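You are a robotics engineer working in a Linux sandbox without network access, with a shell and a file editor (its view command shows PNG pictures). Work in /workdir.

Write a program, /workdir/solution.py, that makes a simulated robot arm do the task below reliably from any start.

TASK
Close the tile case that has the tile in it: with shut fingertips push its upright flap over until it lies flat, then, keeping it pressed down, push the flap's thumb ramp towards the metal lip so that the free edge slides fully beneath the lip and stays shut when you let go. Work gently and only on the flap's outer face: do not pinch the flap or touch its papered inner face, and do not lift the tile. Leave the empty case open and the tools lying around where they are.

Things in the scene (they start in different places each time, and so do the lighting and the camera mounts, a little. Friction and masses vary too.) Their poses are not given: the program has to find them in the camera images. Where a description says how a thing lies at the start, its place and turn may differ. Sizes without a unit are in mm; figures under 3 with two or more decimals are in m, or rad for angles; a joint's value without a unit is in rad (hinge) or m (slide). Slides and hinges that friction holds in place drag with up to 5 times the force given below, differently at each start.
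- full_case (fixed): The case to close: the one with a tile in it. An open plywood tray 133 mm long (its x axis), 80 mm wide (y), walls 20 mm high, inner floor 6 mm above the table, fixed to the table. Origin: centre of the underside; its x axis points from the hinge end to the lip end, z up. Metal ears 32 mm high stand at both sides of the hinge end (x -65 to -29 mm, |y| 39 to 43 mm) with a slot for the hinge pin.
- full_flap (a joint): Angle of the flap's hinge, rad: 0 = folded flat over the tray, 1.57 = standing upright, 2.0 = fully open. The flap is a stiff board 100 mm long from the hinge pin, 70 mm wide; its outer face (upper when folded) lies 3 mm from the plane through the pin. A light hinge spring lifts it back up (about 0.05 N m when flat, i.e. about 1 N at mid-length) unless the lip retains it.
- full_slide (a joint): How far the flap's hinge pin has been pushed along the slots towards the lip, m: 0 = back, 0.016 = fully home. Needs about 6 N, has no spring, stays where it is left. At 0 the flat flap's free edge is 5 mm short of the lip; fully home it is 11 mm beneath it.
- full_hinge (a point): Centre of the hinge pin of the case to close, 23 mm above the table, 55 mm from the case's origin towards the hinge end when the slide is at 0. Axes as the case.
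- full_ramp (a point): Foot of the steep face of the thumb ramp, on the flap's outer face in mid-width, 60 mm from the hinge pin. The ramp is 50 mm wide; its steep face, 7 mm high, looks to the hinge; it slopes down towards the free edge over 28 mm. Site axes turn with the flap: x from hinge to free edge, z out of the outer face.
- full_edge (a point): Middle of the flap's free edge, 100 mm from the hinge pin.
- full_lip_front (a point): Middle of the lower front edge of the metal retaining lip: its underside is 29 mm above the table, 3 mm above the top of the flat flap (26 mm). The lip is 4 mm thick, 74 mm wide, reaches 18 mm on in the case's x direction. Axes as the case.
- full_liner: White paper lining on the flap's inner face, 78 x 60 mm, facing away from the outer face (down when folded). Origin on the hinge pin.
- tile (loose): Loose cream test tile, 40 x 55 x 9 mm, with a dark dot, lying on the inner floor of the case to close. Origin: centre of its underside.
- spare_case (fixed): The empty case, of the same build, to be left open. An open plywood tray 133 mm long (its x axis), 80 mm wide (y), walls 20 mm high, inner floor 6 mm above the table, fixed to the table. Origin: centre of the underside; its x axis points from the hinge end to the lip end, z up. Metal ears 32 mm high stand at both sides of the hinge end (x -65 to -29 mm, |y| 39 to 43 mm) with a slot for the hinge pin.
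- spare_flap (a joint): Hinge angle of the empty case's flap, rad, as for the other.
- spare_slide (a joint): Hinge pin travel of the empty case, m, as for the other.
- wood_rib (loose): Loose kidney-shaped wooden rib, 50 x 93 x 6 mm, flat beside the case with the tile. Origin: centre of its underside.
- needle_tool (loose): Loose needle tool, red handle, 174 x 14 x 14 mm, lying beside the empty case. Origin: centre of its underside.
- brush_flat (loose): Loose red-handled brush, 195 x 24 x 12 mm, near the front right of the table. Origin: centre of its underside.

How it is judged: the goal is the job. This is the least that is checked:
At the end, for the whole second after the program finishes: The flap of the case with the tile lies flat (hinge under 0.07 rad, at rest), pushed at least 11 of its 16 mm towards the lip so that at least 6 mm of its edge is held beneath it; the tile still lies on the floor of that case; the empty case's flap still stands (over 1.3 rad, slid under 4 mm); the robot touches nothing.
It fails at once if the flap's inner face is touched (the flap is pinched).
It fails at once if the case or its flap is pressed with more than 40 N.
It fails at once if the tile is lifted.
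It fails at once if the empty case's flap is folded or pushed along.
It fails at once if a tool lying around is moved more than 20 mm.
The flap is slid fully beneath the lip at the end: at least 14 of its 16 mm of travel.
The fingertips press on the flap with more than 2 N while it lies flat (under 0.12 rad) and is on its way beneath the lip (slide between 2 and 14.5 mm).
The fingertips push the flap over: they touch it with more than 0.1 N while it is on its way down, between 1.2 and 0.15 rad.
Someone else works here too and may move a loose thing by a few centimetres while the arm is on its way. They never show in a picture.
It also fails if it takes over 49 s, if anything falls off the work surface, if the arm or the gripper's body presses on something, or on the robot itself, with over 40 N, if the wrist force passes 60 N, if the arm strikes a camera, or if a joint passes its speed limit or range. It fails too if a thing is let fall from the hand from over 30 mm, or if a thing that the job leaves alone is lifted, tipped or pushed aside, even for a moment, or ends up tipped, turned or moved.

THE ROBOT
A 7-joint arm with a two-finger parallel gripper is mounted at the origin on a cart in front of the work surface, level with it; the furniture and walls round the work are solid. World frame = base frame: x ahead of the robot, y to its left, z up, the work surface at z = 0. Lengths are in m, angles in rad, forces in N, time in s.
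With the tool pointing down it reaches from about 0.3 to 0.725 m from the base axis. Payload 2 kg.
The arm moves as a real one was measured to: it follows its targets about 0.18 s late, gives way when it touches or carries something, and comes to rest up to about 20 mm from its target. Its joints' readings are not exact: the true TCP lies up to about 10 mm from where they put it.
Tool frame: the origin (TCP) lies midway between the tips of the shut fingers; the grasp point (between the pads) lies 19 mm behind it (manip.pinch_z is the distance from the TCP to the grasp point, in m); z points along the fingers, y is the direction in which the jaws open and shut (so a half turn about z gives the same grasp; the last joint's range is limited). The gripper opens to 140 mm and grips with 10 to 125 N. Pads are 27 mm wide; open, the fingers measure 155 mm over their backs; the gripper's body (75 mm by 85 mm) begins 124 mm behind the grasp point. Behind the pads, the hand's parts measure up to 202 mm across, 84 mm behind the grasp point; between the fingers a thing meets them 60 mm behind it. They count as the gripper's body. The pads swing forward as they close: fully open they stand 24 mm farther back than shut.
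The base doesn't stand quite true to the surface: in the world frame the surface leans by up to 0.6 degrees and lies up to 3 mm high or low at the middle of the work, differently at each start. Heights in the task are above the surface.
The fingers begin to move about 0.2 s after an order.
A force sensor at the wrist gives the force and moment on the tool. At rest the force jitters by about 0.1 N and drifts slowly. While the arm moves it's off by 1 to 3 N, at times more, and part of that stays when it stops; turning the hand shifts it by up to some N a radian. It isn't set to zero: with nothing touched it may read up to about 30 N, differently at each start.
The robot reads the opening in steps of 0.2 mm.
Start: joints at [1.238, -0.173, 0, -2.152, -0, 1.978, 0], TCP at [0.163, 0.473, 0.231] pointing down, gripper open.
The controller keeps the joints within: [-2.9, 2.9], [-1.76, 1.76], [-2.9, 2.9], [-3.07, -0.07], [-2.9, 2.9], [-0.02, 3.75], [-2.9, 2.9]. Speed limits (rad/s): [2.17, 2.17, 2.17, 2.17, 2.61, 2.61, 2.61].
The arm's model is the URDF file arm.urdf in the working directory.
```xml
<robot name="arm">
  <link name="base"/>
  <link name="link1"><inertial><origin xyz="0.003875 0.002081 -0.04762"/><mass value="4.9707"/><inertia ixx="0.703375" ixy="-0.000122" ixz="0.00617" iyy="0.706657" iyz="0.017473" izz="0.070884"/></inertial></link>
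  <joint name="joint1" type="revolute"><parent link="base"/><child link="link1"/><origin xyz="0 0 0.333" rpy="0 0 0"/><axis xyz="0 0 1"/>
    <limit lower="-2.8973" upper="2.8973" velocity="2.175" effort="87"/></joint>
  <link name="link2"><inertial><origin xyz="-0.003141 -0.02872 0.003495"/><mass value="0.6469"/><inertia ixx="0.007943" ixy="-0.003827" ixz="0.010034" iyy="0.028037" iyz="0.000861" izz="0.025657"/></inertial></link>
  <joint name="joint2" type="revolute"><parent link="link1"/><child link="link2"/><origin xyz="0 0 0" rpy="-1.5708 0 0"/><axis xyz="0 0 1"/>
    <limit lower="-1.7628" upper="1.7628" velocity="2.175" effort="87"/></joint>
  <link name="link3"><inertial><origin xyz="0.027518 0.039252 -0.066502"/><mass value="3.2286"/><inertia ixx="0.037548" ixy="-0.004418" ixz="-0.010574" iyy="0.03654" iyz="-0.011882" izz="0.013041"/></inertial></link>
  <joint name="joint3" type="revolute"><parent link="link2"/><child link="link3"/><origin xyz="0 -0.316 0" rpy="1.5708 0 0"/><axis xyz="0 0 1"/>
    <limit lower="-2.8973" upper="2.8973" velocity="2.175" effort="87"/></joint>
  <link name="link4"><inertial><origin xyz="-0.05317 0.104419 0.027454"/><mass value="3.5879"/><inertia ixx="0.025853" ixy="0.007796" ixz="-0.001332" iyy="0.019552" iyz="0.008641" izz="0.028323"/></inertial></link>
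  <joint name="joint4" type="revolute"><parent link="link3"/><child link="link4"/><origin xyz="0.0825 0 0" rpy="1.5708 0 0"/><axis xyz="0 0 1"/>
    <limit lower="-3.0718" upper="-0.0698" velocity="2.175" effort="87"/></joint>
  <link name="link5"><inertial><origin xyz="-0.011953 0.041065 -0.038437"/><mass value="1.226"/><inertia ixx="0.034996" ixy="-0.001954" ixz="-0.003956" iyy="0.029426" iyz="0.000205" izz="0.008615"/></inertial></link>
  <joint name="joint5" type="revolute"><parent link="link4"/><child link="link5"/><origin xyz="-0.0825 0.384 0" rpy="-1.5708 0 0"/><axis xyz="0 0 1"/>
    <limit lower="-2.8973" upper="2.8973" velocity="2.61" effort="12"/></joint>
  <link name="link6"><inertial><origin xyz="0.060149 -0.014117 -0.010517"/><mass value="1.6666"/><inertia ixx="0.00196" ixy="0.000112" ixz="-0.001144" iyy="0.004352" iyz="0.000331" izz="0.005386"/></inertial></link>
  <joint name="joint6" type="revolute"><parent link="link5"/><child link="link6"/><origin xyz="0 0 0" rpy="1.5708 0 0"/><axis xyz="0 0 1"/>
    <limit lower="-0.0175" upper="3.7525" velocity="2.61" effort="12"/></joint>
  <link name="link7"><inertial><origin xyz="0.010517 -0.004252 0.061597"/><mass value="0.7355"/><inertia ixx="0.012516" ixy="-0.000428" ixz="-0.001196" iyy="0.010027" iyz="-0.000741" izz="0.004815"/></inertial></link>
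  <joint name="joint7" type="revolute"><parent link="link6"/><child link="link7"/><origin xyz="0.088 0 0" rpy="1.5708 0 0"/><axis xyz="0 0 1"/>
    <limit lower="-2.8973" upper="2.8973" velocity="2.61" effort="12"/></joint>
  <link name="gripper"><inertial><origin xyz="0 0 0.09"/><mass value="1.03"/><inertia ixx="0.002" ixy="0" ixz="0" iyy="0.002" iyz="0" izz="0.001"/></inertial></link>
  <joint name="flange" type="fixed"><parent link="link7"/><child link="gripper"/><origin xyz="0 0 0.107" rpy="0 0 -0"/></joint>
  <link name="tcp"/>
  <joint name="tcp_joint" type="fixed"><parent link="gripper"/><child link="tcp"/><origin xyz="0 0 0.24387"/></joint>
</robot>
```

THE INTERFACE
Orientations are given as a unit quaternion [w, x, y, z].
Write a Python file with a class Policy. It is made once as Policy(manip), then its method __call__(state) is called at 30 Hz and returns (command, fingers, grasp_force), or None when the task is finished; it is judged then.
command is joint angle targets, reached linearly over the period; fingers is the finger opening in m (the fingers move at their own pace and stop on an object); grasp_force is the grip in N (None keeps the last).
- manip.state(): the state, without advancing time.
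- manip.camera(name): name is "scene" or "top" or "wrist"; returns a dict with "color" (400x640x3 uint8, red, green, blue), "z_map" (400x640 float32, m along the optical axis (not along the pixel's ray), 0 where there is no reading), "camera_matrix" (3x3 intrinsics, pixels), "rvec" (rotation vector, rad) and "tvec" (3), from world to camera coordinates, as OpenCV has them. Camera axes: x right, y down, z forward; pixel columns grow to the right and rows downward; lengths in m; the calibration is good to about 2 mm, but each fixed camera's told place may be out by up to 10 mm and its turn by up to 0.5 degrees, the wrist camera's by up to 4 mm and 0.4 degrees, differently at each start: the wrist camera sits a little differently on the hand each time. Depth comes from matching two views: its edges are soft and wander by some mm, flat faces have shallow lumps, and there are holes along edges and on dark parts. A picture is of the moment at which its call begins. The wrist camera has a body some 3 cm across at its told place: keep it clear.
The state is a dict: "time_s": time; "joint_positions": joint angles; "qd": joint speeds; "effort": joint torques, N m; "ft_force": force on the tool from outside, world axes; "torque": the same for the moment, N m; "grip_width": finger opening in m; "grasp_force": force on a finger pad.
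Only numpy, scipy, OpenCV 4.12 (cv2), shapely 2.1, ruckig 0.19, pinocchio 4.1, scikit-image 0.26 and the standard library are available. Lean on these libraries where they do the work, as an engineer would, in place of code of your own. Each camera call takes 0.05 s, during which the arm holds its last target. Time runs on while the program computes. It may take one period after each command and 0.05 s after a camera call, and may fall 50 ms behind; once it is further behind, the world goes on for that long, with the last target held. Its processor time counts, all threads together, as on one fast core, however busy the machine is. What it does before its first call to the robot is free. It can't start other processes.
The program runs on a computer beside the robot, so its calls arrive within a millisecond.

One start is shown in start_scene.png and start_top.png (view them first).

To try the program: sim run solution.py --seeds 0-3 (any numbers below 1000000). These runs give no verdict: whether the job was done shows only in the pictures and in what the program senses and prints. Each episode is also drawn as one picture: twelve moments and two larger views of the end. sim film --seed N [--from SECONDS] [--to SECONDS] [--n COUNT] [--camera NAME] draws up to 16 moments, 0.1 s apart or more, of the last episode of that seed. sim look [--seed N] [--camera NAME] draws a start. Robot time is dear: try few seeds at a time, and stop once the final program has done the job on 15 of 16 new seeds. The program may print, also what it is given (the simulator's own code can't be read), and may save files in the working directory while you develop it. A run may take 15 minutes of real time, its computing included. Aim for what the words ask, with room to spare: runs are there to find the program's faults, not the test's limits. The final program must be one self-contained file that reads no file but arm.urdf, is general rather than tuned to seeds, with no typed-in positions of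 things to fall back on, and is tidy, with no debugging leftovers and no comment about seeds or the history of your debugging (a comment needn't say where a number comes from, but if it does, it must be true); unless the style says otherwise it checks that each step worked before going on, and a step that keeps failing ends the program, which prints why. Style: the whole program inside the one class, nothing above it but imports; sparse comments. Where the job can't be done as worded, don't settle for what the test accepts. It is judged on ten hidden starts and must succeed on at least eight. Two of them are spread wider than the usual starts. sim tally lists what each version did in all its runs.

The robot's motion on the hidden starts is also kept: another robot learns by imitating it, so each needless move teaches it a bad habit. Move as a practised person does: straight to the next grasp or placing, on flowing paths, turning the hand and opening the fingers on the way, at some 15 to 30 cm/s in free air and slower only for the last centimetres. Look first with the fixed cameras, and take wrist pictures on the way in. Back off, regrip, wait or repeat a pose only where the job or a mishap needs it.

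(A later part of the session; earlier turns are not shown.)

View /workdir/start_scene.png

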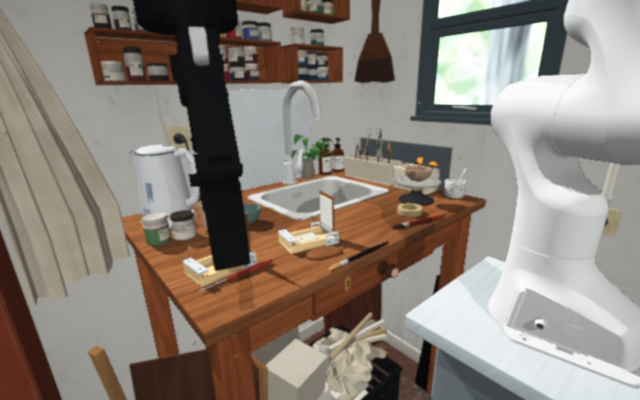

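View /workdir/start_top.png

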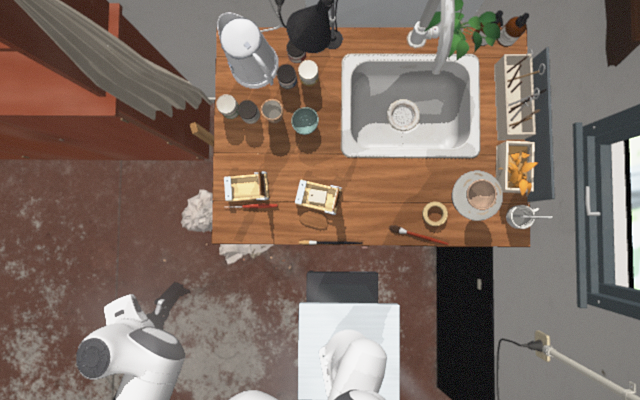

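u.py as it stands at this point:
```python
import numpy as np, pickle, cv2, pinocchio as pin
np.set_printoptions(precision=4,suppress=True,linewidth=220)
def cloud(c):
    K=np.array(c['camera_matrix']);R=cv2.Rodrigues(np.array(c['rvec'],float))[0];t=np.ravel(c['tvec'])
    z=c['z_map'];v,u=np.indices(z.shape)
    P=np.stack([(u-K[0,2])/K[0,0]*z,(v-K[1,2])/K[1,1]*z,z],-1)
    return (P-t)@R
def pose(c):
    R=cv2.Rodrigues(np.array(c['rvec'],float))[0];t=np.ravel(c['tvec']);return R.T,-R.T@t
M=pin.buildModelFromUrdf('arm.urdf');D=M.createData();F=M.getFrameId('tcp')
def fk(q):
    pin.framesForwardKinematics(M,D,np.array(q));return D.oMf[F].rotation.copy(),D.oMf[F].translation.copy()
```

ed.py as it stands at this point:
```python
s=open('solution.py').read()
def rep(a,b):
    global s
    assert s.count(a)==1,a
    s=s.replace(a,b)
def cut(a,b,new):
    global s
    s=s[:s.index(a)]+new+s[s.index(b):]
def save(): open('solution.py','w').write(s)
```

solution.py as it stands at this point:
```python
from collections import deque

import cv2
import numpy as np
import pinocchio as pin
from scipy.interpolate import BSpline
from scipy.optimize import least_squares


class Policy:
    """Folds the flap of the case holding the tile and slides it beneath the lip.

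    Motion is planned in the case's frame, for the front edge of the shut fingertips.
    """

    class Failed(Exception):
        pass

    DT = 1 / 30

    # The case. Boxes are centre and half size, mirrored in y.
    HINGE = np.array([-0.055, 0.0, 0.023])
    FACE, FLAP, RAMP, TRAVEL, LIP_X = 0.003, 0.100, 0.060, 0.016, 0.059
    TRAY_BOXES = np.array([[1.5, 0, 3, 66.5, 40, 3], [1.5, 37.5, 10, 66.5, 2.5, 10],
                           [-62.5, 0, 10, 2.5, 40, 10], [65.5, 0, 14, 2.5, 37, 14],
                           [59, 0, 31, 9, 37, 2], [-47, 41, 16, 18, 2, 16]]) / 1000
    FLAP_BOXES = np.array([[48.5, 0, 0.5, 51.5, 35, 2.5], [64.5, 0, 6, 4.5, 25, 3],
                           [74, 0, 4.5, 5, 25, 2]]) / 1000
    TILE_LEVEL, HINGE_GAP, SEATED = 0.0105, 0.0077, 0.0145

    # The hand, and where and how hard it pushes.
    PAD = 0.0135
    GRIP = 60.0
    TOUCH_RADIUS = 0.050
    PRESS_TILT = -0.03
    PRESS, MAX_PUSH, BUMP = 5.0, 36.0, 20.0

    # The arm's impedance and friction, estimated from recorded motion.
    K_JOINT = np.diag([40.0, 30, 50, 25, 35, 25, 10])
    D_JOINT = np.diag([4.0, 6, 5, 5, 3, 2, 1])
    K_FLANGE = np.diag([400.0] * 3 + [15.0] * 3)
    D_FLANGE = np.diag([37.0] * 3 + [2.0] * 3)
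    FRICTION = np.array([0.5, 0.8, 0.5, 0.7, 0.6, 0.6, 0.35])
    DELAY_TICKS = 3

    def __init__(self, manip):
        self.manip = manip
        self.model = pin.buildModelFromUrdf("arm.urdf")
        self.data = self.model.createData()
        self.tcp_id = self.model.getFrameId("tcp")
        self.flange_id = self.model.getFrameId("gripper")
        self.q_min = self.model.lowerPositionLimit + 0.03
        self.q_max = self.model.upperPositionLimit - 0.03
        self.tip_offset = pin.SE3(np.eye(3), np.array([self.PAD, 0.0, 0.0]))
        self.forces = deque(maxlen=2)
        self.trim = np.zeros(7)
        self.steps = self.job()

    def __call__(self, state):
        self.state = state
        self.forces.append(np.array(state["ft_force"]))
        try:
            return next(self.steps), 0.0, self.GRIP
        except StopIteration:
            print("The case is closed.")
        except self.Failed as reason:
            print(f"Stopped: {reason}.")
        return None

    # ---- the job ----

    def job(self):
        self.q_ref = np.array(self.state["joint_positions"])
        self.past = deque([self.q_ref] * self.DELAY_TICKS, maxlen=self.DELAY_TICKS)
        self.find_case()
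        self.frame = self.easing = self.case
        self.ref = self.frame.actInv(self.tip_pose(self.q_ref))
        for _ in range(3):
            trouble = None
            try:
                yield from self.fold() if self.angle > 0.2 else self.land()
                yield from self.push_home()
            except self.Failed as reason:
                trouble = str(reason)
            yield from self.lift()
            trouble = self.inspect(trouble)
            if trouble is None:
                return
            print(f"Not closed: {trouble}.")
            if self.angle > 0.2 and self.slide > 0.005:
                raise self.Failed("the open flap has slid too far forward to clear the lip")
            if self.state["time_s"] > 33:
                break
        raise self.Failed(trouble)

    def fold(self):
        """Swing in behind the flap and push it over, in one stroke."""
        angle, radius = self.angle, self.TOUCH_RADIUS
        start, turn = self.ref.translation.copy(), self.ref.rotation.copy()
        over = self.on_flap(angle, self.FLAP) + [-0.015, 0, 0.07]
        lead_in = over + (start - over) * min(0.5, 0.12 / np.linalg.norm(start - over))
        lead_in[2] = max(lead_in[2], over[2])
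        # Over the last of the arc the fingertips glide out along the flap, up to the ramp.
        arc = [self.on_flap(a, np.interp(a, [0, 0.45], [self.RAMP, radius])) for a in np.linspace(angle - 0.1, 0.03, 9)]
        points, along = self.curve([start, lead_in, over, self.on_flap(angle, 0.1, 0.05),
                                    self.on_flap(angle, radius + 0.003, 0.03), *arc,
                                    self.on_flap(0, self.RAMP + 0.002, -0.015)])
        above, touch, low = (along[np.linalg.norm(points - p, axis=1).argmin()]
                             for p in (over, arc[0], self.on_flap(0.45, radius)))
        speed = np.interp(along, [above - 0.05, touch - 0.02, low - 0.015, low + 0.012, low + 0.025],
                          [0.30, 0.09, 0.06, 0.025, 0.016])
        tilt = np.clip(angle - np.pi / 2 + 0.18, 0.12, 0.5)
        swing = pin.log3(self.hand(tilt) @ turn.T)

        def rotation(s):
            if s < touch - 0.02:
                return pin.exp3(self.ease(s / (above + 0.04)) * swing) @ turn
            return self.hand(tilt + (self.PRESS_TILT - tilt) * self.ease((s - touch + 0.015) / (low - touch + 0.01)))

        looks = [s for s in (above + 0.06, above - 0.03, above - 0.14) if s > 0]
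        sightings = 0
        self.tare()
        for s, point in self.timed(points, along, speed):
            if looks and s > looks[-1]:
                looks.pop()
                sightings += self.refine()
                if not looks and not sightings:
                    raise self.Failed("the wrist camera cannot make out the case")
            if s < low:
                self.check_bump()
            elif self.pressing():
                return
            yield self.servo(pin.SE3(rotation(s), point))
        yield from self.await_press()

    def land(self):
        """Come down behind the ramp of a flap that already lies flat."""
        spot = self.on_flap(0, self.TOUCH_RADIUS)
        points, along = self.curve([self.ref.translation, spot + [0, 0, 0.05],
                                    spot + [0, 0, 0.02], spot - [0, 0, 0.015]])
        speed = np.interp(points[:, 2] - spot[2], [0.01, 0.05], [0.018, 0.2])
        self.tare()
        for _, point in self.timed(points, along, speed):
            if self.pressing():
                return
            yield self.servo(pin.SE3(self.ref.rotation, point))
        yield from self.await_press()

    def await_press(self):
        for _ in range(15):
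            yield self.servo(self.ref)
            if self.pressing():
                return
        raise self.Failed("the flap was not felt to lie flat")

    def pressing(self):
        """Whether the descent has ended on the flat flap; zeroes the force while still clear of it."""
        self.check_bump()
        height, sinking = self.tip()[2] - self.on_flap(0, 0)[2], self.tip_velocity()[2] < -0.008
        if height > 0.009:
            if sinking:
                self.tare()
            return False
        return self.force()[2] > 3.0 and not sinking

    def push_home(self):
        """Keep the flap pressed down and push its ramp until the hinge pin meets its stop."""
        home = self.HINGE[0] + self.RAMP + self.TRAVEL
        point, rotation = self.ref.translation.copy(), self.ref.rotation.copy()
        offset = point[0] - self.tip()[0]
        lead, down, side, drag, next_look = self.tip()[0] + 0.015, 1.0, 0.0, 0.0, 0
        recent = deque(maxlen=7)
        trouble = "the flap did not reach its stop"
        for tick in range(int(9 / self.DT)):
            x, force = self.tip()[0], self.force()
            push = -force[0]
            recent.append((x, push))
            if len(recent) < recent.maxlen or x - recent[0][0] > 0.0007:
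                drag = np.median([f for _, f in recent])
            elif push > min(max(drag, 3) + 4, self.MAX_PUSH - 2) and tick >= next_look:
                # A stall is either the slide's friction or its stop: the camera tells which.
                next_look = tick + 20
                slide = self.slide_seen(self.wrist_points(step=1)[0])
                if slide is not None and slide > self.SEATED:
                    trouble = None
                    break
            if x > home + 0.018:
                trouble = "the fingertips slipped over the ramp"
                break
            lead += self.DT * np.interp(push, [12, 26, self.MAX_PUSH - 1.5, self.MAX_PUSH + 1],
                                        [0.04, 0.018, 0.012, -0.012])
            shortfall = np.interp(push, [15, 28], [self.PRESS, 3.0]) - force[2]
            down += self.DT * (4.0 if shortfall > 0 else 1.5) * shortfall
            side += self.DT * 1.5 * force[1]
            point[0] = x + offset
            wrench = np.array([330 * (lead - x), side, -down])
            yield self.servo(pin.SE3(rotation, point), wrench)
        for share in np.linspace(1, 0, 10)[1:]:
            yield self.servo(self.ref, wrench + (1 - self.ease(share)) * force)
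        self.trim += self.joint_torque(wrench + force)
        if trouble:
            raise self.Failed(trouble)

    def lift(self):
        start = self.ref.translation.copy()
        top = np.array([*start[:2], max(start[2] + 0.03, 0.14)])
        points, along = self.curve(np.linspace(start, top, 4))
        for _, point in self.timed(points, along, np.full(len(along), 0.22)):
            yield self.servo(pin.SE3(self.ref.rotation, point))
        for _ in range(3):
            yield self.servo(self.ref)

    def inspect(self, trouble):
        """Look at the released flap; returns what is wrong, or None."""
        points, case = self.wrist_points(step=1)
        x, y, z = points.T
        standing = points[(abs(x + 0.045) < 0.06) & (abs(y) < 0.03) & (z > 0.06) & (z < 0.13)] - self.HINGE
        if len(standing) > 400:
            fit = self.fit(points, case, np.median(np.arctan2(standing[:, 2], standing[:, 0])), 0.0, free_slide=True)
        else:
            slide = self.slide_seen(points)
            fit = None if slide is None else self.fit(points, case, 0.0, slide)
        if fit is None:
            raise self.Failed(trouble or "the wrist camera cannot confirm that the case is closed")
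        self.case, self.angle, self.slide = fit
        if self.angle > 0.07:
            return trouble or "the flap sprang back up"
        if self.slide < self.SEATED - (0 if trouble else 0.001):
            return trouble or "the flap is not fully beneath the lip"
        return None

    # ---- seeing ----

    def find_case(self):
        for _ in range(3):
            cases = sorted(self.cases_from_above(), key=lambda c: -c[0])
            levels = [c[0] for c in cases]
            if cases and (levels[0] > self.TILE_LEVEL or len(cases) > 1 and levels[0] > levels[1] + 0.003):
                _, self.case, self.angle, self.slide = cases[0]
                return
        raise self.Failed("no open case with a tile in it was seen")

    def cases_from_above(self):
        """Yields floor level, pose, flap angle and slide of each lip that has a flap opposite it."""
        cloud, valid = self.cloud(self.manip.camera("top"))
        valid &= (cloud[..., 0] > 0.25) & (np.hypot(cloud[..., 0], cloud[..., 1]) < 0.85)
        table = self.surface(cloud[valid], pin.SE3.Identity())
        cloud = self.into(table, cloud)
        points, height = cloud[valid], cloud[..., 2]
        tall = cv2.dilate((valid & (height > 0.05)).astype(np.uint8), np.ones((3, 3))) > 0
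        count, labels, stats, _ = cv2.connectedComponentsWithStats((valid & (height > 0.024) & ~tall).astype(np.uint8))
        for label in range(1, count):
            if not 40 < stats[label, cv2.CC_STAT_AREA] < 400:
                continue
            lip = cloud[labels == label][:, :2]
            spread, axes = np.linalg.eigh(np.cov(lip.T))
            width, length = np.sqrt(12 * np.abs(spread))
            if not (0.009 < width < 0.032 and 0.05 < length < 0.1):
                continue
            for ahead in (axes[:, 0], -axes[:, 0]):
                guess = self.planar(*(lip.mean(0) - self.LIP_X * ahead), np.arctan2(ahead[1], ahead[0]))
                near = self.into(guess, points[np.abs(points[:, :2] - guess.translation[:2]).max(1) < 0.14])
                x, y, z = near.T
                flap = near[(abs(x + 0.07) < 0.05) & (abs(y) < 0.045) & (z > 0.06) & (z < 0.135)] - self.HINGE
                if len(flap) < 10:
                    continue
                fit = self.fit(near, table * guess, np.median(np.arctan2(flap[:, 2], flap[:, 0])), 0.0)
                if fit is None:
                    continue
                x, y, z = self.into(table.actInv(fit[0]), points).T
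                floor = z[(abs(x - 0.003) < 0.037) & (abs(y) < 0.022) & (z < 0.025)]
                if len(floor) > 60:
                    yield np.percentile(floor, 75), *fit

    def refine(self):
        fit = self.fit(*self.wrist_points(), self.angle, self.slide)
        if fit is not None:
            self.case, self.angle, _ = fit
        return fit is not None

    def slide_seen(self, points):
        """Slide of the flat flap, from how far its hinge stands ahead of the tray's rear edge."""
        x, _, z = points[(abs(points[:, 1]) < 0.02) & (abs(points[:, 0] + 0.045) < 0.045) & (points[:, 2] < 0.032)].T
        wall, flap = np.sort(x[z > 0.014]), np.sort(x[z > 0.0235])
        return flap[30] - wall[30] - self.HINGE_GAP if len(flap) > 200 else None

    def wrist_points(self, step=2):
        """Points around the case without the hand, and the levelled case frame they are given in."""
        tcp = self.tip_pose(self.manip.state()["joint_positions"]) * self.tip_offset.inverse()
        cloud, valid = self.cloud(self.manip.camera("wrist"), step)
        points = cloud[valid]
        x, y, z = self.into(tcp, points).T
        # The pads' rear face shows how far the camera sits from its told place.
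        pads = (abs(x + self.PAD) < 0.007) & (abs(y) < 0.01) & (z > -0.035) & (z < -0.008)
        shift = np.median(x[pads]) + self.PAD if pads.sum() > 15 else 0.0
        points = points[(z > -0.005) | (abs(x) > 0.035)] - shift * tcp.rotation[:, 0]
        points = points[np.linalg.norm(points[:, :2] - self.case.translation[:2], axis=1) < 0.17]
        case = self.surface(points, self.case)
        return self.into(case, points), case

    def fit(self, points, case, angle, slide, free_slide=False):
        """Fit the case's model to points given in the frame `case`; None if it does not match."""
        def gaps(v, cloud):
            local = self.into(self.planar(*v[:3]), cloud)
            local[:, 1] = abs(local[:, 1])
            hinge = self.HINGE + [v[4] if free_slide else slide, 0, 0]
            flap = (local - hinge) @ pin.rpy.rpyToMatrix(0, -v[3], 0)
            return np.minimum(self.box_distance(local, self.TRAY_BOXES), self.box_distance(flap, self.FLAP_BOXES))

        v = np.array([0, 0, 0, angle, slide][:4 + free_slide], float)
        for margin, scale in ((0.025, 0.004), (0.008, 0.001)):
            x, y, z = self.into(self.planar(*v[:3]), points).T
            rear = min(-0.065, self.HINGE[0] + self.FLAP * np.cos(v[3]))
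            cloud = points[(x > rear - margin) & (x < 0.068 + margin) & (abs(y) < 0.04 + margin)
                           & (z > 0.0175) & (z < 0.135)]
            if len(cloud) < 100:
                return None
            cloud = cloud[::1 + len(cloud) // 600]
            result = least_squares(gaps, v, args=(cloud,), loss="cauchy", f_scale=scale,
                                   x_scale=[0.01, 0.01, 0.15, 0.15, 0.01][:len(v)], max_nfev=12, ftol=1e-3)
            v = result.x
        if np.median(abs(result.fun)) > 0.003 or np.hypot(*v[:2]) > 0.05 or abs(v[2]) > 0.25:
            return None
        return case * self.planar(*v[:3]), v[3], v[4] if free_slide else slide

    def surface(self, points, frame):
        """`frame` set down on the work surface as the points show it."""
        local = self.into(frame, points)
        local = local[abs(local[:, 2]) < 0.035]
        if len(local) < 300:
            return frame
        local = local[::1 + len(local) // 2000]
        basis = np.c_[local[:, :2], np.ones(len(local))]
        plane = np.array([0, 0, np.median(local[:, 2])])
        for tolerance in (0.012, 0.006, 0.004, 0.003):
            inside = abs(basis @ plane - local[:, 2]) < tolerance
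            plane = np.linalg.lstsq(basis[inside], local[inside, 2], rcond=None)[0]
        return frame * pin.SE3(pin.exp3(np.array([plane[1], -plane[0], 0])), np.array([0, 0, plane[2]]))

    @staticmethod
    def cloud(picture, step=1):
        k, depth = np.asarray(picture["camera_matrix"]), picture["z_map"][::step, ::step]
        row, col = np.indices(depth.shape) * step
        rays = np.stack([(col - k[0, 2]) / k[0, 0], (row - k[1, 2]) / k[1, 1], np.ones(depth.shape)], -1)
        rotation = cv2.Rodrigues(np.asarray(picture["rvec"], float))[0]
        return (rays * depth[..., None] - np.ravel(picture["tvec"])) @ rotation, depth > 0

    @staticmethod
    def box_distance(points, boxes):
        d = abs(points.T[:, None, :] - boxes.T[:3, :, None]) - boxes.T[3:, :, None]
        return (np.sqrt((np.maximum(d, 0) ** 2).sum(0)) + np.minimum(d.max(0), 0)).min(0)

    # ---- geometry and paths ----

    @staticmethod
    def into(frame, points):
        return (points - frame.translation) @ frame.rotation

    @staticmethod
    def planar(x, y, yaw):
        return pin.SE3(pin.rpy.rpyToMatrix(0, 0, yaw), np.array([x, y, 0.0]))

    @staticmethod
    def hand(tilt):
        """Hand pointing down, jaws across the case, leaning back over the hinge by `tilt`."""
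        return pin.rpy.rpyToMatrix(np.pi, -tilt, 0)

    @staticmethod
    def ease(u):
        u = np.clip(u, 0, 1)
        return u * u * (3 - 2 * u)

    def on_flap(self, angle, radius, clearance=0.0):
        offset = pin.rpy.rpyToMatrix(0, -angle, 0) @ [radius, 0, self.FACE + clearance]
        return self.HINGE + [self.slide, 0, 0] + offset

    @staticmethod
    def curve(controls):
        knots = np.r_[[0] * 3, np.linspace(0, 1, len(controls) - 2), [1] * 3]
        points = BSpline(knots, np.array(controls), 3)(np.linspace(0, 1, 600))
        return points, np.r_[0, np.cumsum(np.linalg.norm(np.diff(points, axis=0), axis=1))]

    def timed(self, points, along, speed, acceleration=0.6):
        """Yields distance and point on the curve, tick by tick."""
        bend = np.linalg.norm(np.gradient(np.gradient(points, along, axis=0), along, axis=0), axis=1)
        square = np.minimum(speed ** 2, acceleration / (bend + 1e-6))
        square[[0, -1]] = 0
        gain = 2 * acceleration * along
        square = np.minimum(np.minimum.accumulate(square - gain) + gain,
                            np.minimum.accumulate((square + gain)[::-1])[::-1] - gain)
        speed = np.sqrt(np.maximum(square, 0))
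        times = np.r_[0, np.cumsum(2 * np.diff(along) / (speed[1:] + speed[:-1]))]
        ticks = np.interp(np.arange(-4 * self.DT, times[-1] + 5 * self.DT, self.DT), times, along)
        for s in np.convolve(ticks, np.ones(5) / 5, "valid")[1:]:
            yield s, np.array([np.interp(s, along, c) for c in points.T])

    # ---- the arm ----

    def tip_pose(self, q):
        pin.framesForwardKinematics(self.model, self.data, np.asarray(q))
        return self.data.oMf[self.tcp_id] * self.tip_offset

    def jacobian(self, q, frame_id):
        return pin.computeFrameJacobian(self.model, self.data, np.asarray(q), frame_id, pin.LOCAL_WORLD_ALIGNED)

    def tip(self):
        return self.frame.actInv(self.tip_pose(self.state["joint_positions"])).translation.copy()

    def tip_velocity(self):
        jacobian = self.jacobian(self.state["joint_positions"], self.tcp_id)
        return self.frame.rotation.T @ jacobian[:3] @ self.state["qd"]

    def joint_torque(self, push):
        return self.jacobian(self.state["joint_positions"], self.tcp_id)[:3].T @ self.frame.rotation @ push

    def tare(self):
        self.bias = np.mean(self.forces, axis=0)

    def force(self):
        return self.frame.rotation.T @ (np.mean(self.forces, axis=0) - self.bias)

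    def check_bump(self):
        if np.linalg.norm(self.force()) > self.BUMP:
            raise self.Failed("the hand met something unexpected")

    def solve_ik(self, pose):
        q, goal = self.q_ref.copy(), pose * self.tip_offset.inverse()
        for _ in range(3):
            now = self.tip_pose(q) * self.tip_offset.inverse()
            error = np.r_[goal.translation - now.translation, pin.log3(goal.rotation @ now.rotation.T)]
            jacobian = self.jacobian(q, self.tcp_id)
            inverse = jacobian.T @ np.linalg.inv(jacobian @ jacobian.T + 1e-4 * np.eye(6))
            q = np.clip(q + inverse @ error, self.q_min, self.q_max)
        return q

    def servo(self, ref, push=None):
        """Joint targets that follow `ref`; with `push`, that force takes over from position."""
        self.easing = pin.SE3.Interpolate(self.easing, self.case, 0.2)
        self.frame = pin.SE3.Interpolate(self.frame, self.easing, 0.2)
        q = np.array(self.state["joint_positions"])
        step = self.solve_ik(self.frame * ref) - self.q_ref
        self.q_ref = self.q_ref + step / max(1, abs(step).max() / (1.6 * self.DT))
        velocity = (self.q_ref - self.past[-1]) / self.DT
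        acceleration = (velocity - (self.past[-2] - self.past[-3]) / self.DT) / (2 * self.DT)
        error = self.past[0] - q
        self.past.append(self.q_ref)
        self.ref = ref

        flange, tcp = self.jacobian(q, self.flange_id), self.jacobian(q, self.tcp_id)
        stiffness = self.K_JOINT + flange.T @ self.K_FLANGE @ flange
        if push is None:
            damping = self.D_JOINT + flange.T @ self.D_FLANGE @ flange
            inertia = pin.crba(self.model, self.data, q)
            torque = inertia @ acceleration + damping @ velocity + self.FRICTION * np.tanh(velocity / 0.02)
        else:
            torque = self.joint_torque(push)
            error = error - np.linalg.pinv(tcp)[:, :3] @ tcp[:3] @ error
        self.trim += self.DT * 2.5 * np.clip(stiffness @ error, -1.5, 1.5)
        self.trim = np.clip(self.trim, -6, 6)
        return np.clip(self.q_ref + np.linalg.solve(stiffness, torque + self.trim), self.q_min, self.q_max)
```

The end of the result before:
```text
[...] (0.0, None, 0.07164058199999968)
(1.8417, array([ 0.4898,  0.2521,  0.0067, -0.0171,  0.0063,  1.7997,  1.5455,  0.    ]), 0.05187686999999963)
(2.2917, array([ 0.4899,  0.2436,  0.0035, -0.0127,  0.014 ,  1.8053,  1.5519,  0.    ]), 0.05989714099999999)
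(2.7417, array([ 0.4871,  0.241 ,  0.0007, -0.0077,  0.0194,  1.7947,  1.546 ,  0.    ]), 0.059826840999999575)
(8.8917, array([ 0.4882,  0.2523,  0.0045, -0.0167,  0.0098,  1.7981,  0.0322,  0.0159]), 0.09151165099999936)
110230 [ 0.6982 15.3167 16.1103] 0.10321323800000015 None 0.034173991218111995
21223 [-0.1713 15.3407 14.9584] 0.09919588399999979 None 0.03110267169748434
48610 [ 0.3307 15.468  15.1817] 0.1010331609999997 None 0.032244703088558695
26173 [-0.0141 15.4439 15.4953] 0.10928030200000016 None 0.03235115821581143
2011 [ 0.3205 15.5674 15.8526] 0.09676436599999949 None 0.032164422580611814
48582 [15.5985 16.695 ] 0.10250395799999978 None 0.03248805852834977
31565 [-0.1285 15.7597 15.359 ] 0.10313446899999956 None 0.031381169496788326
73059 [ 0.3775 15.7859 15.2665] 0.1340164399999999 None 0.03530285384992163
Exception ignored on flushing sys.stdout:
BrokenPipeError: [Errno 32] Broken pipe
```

```bash
cd /workdir; cat > det.py <<'E'
from u import *
import glob,time
src=open('solution.py').read()
src=src.replace("            for ahead in","            self.info=(stats[label,4],round(width*1e3),round(length*1e3))\n            for ahead in").replace("        if np.median(abs(result.fun))","        self.res=np.median(abs(result.fun))*1e3\n        if self.res>3: print('    rej',self.info,round(self.res,1),case.translation[:2],end='')\n        if np.median(abs(result.fun))").replace("                fit = self.fit(near","                self.nf=len(flap)\n                fit = self.fit(near")
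exec(src)
seen=set()
for f in sorted(glob.glob('d/r*.pkl')+glob.glob('d/s*.pkl')):
    d=pickle.load(open(f,'rb'));im=d['top'] if isinstance(d,dict) else d[1][0][2]
    k=float(np.ravel(im['tvec'])[0])
    if k in seen: continue
    seen.add(k)
    class Mn:
        def camera(_,n): return im
    p=Policy(Mn());print(f,end=' ')
    for c in p.cases_from_above(): print(f'| lvl {c[0]*1e3:.1f} res {p.res:.1f} nf {p.nf}',*p.info,f'ang {c[2]:.2f}',end=' ')
    print()
E
OMP_NUM_THREADS=1 python3 det.py
```

```text
d/r110230.pkl | lvl 7.2 res 1.1 nf 172 140 19 75 ang 1.71 | lvl 14.8 res 1.1 nf 119 119 16 75 ang 1.84 
d/r13809.pkl | lvl 7.7 res 1.5 nf 69 122 17 72 ang 1.70 | lvl 15.1 res 1.3 nf 125 133 19 76 ang 1.63 
d/r2011.pkl | lvl 8.1 res 1.0 nf 96 110 16 68 ang 1.62 | lvl 13.2 res 1.4 nf 68 97 14 72 ang 1.62     rej (np.int32(93), 22, 66) 14.1 [ 0.4475 -0.4476]    rej (np.int32(93), 22, 66) 4.4 [ 0.421  -0.5626]
d/r21223.pkl | lvl 13.3 res 1.4 nf 121 122 17 74 ang 1.59 | lvl 7.5 res 1.4 nf 86 107 16 74 ang 1.81 
d/r26173.pkl | lvl 7.5 res 1.4 nf 95 127 16 75 ang 1.70 | lvl 14.8 res 1.4 nf 83 125 18 68 ang 1.62 
d/r31565.pkl | lvl 12.6 res 1.3 nf 104 101 17 63 ang 1.79 | lvl 8.5 res 1.2 nf 105 116 16 74 ang 1.57 
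d/r3651.pkl | lvl 8.4 res 1.1 nf 146 127 17 76 ang 1.79 | lvl 16.5 res 1.9 nf 58 113 17 70 ang 1.69 
d/r44172.pkl | lvl 6.4 res 1.4 nf 117 103 16 74 ang 1.56 | lvl 13.7 res 1.1 nf 148 121 19 69 ang 1.76 
d/r48582.pkl | lvl 6.0 res 1.1 nf 98 119 17 76 ang 1.84 | lvl 14.8 res 1.2 nf 129 120 17 71 ang 1.74 
d/r48610.pkl | lvl 7.6 res 1.6 nf 74 130 20 70 ang 1.56 | lvl 16.0 res 1.7 nf 110 121 18 72 ang 1.56 
d/r48794.pkl | lvl 15.1 res 1.5 nf 131 109 17 73 ang 1.51 | lvl 7.5 res 1.1 nf 158 128 17 75 ang 1.70 
d/r73059.pkl | lvl 16.2 res 1.6 nf 74 109 17 69 ang 1.57 | lvl 7.5 res 1.2 nf 107 138 20 69 ang 1.67     rej (np.int32(54), 13, 52) 18.1 [ 0.4539 -0.5502]
```

```bash
cd /workdir; python3 - <<'E'
from u import *
for n in ('48582','21223','2011'):
    log,pics,fits=pickle.load(open(f'd/r{n}.pkl','rb'))
    V=np.array([l['st']['qd'] for l in log]);Q=np.array([l['st']['joint_positions'] for l in log]);t=np.array([l['st']['time_s'] for l in log])
    print(n,abs(V).max(0),t[abs(V).argmax(0)],'\n',Q.min(0),Q.max(0))
    if n=='48582':
        for i in range(0,90,3):
            J=pin.computeFrameJacobian(M,D,Q[i],F,pin.LOCAL_WORLD_ALIGNED);print(f'{t[i]:.2f}',V[i],'%.3f'%np.linalg.norm(J[:3]@V[i]),fk(Q[i])[1])
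E
```

```text
48582 [1.5451 1.1238 1.6806 0.9398 1.7002 0.3915 1.2562] [2.5917 2.925  2.5083 2.8583 2.825  8.775  2.0917] 
 [ 1.0087 -0.5656 -2.1612 -2.5149 -0.529   1.9658 -1.9679] [ 2.3212  0.0603  0.     -1.8974  0.1972  2.4017  0.    ]
0.00 [-0.0003 -0.0003  0.0003 -0.0007  0.0001 -0.0004  0.0002] 0.000 [0.1633 0.4724 0.2287]
0.26 [ 0.0012 -0.0029 -0.0084 -0.0099 -0.0008  0.0011 -0.0003] 0.006 [0.1633 0.4723 0.2286]
0.36 [-0.0445 -0.0529 -0.0875 -0.1159  0.0002  0.0046 -0.1223] 0.081 [0.1654 0.469  0.2268]
0.46 [-0.088  -0.1188 -0.1224 -0.19   -0.0155  0.0531 -0.2098] 0.119 [0.1721 0.4614 0.2239]
0.56 [-0.0871 -0.1495 -0.1131 -0.1917 -0.0315  0.052  -0.2083] 0.114 [0.1799 0.4532 0.222 ]
0.66 [-0.1363 -0.294  -0.1961 -0.3299 -0.0767  0.0713 -0.3538] 0.193 [0.1897 0.4421 0.221 ]
0.76 [-0.2098 -0.4537 -0.3244 -0.4838 -0.0982  0.1121 -0.5962] 0.286 [0.2051 0.4234 0.2202]
0.86 [-0.2411 -0.5205 -0.4063 -0.5203 -0.1148  0.1393 -0.7538] 0.318 [0.224  0.3996 0.2197]
0.96 [-0.2446 -0.5199 -0.4548 -0.4966 -0.1319  0.1465 -0.833 ] 0.318 [0.2434 0.3741 0.2193]
1.06 [-0.2301 -0.4818 -0.4834 -0.4399 -0.1494  0.1434 -0.8691] 0.302 [0.2617 0.349  0.2186]
1.16 [-0.2182 -0.4205 -0.5182 -0.3633 -0.1605  0.135  -0.9071] 0.291 [0.2788 0.325  0.2176]
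1.26 [-0.2089 -0.3403 -0.5651 -0.2735 -0.1618  0.1203 -0.9589] 0.288 [0.2957 0.3016 0.2161]
1.36 [-0.1957 -0.2444 -0.6172 -0.167  -0.1508  0.1004 -1.0197] 0.290 [0.313  0.2787 0.2144]
1.46 [-0.1707 -0.1387 -0.6674 -0.0521 -0.1255  0.0742 -1.0771] 0.295 [0.331  0.2557 0.2125]
1.56 [-0.139  -0.0404 -0.7122  0.0286 -0.0865  0.0701 -1.1221] 0.299 [0.3495 0.2327 0.2101]
1.66 [-0.0754  0.0611 -0.7569  0.1633 -0.0293 -0.0038 -1.1567] 0.300 [0.3678 0.2091 0.2072]
1.76 [-0.0006  0.1793 -0.7964  0.2858  0.0054  0.0051 -1.1797] 0.318 [0.3871 0.1855 0.2048]
1.86 [ 0.0551  0.2913 -0.8183  0.3817  0.1225 -0.0089 -1.2195] 0.321 [0.4079 0.1612 0.2024]
1.96 [ 0.1875  0.3876 -0.8895  0.4901  0.2333 -0.0955 -1.2349] 0.311 [0.4281 0.1369 0.1999]
2.06 [ 0.3356  0.4846 -0.9817  0.5843  0.3559 -0.1656 -1.2484] 0.301 [0.447  0.1131 0.1974]
2.21 [ 0.447   0.6092 -0.9821  0.601   0.4204 -0.182  -1.0403] 0.290 [0.4743 0.0783 0.1941]
2.31 [ 0.383   0.5135 -0.7879  0.4633  0.4096 -0.1976 -0.8184] 0.205 [0.4883 0.0582 0.1929]
2.41 [ 0.7343  0.6847 -1.2586  0.518   0.7146 -0.24   -1.0558] 0.212 [0.4996 0.0412 0.1921]
2.51 [ 1.1604  0.8925 -1.6806  0.3268  0.9869 -0.2961 -1.0463] 0.134 [0.5093 0.0249 0.1893]
2.66 [ 1.141  -0.5894 -1.1454  0.1486 -0.187  -0.012   0.0011] 0.046 [0.5084 0.0128 0.1812]
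2.76 [ 1.1467 -0.6844 -1.2776  0.5251 -0.9212  0.0035  0.1861] 0.315 [0.5175 0.0053 0.1816]
2.86 [ 1.2849 -1.058  -1.4528  0.9398 -1.6091  0.0078  0.5004] 0.594 [ 0.5396 -0.0418  0.1783]
2.96 [ 0.5112 -0.843  -0.6318  0.3063 -0.2721  0.2089 -0.0016] 0.240 [ 0.5607 -0.0793  0.1612]
3.11 [ 0.1087 -0.4923 -0.1492 -0.2212 -0.1605  0.295  -0.0007] 0.248 [ 0.5615 -0.0718  0.1306]
3.21 [ 0.0815 -0.3852 -0.1265 -0.1973 -0.1456  0.3241 -0.0004] 0.200 [ 0.5579 -0.0647  0.1096]
21223 [1.4753 0.6842 1.599  0.6388 0.5157 0.6774 0.7685] [8.6083 0.925  8.6083 0.8583 8.5083 8.7083 2.2917] 
 [ 0.8092 -0.7937 -1.8724 -2.6752 -0.6165  1.9785 -1.5185] [ 1.7574 -0.1677  0.     -2.151   0.      2.4294  0.    ]
2011 [0.4138 0.6395 0.672  0.4512 0.6443 0.5054 1.2636] [3.7583 2.375  1.925  2.2917 3.7583 8.3917 1.8417] 
 [ 1.0169 -0.3847 -0.8836 -2.4084 -0.0489  1.9785 -1.9118] [ 1.351   0.3192  0.     -2.1223  0.4444  2.4355  0.    ]
```

```bash
cd /workdir; python3 - <<'E'
from ed import *
cut("    def solve_ik","    def servo",'''    def solve_ik(self, pose):
        """Joint 3 is held, so that the elbow stays in the arm's plane."""
        q, goal, moving = self.q_ref.copy(), pose * self.tip_offset.inverse(), [0, 1, 3, 4, 5, 6]
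        for _ in range(3):
            now = self.tip_pose(q) * self.tip_offset.inverse()
            error = np.r_[goal.translation - now.translation, pin.log3(goal.rotation @ now.rotation.T)]
            jacobian = self.jacobian(q, self.tcp_id)[:, moving]
            q[moving] += jacobian.T @ np.linalg.solve(jacobian @ jacobian.T + 1e-4 * np.eye(6), error)
        return np.clip(q, self.q_min, self.q_max)

''')
rep("self.q_min = self.model.lowerPositionLimit + 0.03","self.q_min = self.model.lowerPositionLimit + 0.08")
rep("upperPositionLimit - 0.03","upperPositionLimit - 0.08")
rep("self.tip()[0] + 0.015, 1.0,","self.tip()[0] + 0.01, 3.5,")
rep("home + 0.018","home + 0.024")
rep("                if len(flap) < 10:\n","                if len(flap) < 10 or not self.like_a_tray(near):\n")
rep('''    def refine(self):''','''    def like_a_tray(self, points):
        x, y, z = points.T
        lip = z[(abs(x - self.LIP_X) < 0.006) & (abs(y) < 0.028)]
        floor = z[(abs(x - 0.005) < 0.033) & (abs(y) < 0.022)]
        beside = z[(abs(x) < 0.06) & (abs(abs(y) - 0.06) < 0.01)]
        return all(len(part) > 10 and low < np.median(part) < high
                   for part, low, high in ((lip, 0.025, 0.04), (floor, 0.0, 0.02), (beside, -0.008, 0.01)))

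    def refine(self):''')
save()
E
OMP_NUM_THREADS=1 python3 det.py; cat solution.py tail.py > dev.py; sim run dev.py --seeds 9,12,13,14 || sim run dev.py --seeds 12-15
```

```text
d/r110230.pkl | lvl 7.2 res 1.1 nf 172 140 19 75 ang 1.71 | lvl 14.8 res 1.1 nf 119 119 16 75 ang 1.84 
d/r13809.pkl | lvl 7.7 res 1.5 nf 69 122 17 72 ang 1.70 | lvl 15.1 res 1.3 nf 125 133 19 76 ang 1.63 
d/r2011.pkl | lvl 8.1 res 1.0 nf 96 110 16 68 ang 1.62 | lvl 13.2 res 1.4 nf 68 97 14 72 ang 1.62 
d/r21223.pkl | lvl 13.3 res 1.4 nf 121 122 17 74 ang 1.59 | lvl 7.5 res 1.4 nf 86 107 16 74 ang 1.81 
d/r26173.pkl | lvl 7.5 res 1.4 nf 95 127 16 75 ang 1.70 | lvl 14.8 res 1.4 nf 83 125 18 68 ang 1.62 
d/r31565.pkl | lvl 12.6 res 1.3 nf 104 101 17 63 ang 1.79 | lvl 8.5 res 1.2 nf 105 116 16 74 ang 1.57 
d/r3651.pkl | lvl 8.4 res 1.1 nf 146 127 17 76 ang 1.79 | lvl 16.5 res 1.9 nf 58 113 17 70 ang 1.69 
d/r44172.pkl | lvl 6.4 res 1.4 nf 117 103 16 74 ang 1.56 | lvl 13.7 res 1.1 nf 148 121 19 69 ang 1.76 
d/r48582.pkl | lvl 6.0 res 1.1 nf 98 119 17 76 ang 1.84 | lvl 14.8 res 1.2 nf 129 120 17 71 ang 1.74 
d/r48610.pkl | lvl 7.6 res 1.6 nf 74 130 20 70 ang 1.56 | lvl 16.0 res 1.7 nf 110 121 18 72 ang 1.56 
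d/r48794.pkl | lvl 15.1 res 1.5 nf 131 109 17 73 ang 1.51 | lvl 7.5 res 1.1 nf 158 128 17 75 ang 1.70 
d/r73059.pkl | lvl 16.2 res 1.6 nf 74 109 17 69 ang 1.57 | lvl 7.5 res 1.2 nf 107 138 20 69 ang 1.67 
seed 9: ran (10.84 s, 0.31 s of it while the program computed)
  peaks (forces smoothed over 0.04 s; joint_speed as a share of its limit): {'wrist_N': 21.71, 'joint_speed': 0.56}
  printed:
    The case is closed.
    log 48582 t 9.4 case [0.5311 0.0581 0.0058] angle 0.031 slide 15.9
    tip start [ 1.8673 -0.2164 28.8728] xmax 33.1 Fmax 19.7 Fz 3.5..7.6 dur 2.3 land 4.2 ymax 3.7 pics 6 nofit 0
seed 12: ran (11.2 s, 0.18 s of it while the program computed)
  peaks (forces smoothed over 0.04 s; joint_speed as a share of its limit): {'wrist_N': 22.03, 'joint_speed': 0.51}
  printed:
    The case is closed.
    log 38672 t 9.8 case [ 0.5373 -0.0877  0.0096] angle 0.018 slide 15.2
    tip start [ 3.3356  0.0986 27.6295] xmax 33.6 Fmax 20.4 Fz 3.2..6.4 dur 2.3 land 5.3 ymax 6.1 pics 7 nofit 0
seed 13: ran (11.27 s, 0.5 s of it while the program computed)
  peaks (forces smoothed over 0.04 s; joint_speed as a share of its limit): {'wrist_N': 22.73, 'joint_speed': 0.47}
  printed:
    The case is closed.
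    log 23841 t 9.7 case [0.5458 0.0028 0.0063] angle 0.028 slide 15.2
    tip start [ 2.6995  1.2883 27.6569] xmax 33.3 Fmax 20.7 Fz 3.2..6.7 dur 2.3 land 4.1 ymax 4.5 pics 6 nofit 0
seed 14: ran (10.75 s, 0.22 s of it while the program computed)
  peaks (forces smoothed over 0.04 s; joint_speed as a share of its limit): {'wrist_N': 19.67, 'joint_speed': 0.58}
  printed:
    The case is closed.
    log 60388 t 9.3 case [ 0.5231 -0.0223  0.0071] angle 0.028 slide 15.0
    tip start [ 2.334  -0.6165 28.8915] xmax 32.1 Fmax 17.7 Fz 3.1..8.5 dur 2.1 land 4.7 ymax 3.7 pics 6 nofit 0
seed 9 drawn, picture: /workdir/pics/film_24_9.png
seed 12 drawn, picture: /workdir/pics/film_24_12.png
seed 13 drawn, picture: /workdir/pics/film_24_13.png
seed 14 drawn, picture: /workdir/pics/film_24_14.png
4 run
```

```bash
cd /workdir; cat > inj.py <<'E'


Logged=Policy
class Policy(Logged):
    once=False
    def push_home(s):
        if s.once:
            yield from super().push_home(); return
        s.once=True
        if MODE==0: raise s.Failed('injected: let go early')
        x0=None
        for c in super().push_home():
            yield c
            if x0 is None and -s.force()[0]>9.5: x0=s.tip()[0]
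            if x0 is not None and s.tip()[0]>x0+.006: raise s.Failed('injected: let go half way')
E
(cat dev.py inj.py; echo MODE=0) > i0.py; (cat dev.py inj.py; echo MODE=1) > i1.py; sim run i0.py --seeds 4; sim run i1.py --seeds 10
python3 - <<'E'
from u import *
log,pics,fits=pickle.load(open(f'd/r38672.pkl','rb'))
print([round(float(np.linalg.norm(pin.computeFrameJacobian(M,D,l['st']['joint_positions'],F,pin.LOCAL_WORLD_ALIGNED)[:3]@l['st']['qd']))*100) for l in log[::2]])
E
```

```text
seed 4: ran (14.62 s, 0.41 s of it while the program computed)
  peaks (forces smoothed over 0.04 s; joint_speed as a share of its limit): {'wrist_N': 19.99, 'joint_speed': 0.71}
  printed:
    Not closed: injected: let go early.
    The case is closed.
    log 110230 t 13.2 case [0.4869 0.2453 0.0031] angle 0.033 slide 16.2
    tip start [-2.9442  0.6166 28.0269] xmax 27.7 Fmax 18.5 Fz 0.0..8.8 dur 2.1 land 4.5 ymax 3.6 pics 9 nofit 0
seed 4 drawn, picture: /workdir/pics/film_25_4.png
1 run
seed 10: ran (14.02 s, 0.12 s of it while the program computed)
  peaks (forces smoothed over 0.04 s; joint_speed as a share of its limit): {'wrist_N': 20.37, 'joint_speed': 0.63}
  printed:
    Not closed: injected: let go half way.
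    The case is closed.
    log 31565 t 12.6 case [0.5047 0.2393 0.0045] angle 0.032 slide 16.6
    tip start [-0.4798  1.2536 29.4787] xmax 23.8 Fmax 20.5 Fz 1.8..9.3 dur 3.4 land 4.8 ymax 4.5 pics 8 nofit 0
seed 10 drawn, picture: /workdir/pics/film_26_10.png
1 run
[0, 0, 3, 9, 13, 12, 12, 14, 21, 28, 31, 33, 32, 31, 30, 29, 29, 29, 29, 29, 29, 30, 30, 30, 30, 30, 30, 30, 30, 30, 31, 31, 31, 30, 30, 26, 27, 27, 28, 29, 25, 20, 18, 18, 20, 21, 19, 16, 13, 12, 11, 11, 11, 11, 11, 10, 9, 8, 6, 7, 8, 9, 9, 8, 7, 6, 5, 4, 4, 4, 5, 5, 4, 4, 5, 5, 4, 4, 3, 3, 3, 2, 2, 2, 2, 2, 2, 2, 2, 1, 0, 0, 0, 0, 1, 3, 4, 5, 5, 0, 0, 0, 0, 0, 0, 1, 2, 2, 3, 3, 4, 4, 4, 0, 0, 0, 0, 0, 0, 0, 0, 0, 0, 1, 1, 0, 1, 3, 5, 8, 17, 23, 26, 26, 24, 19, 13, 8, 4, 1, 2]
```

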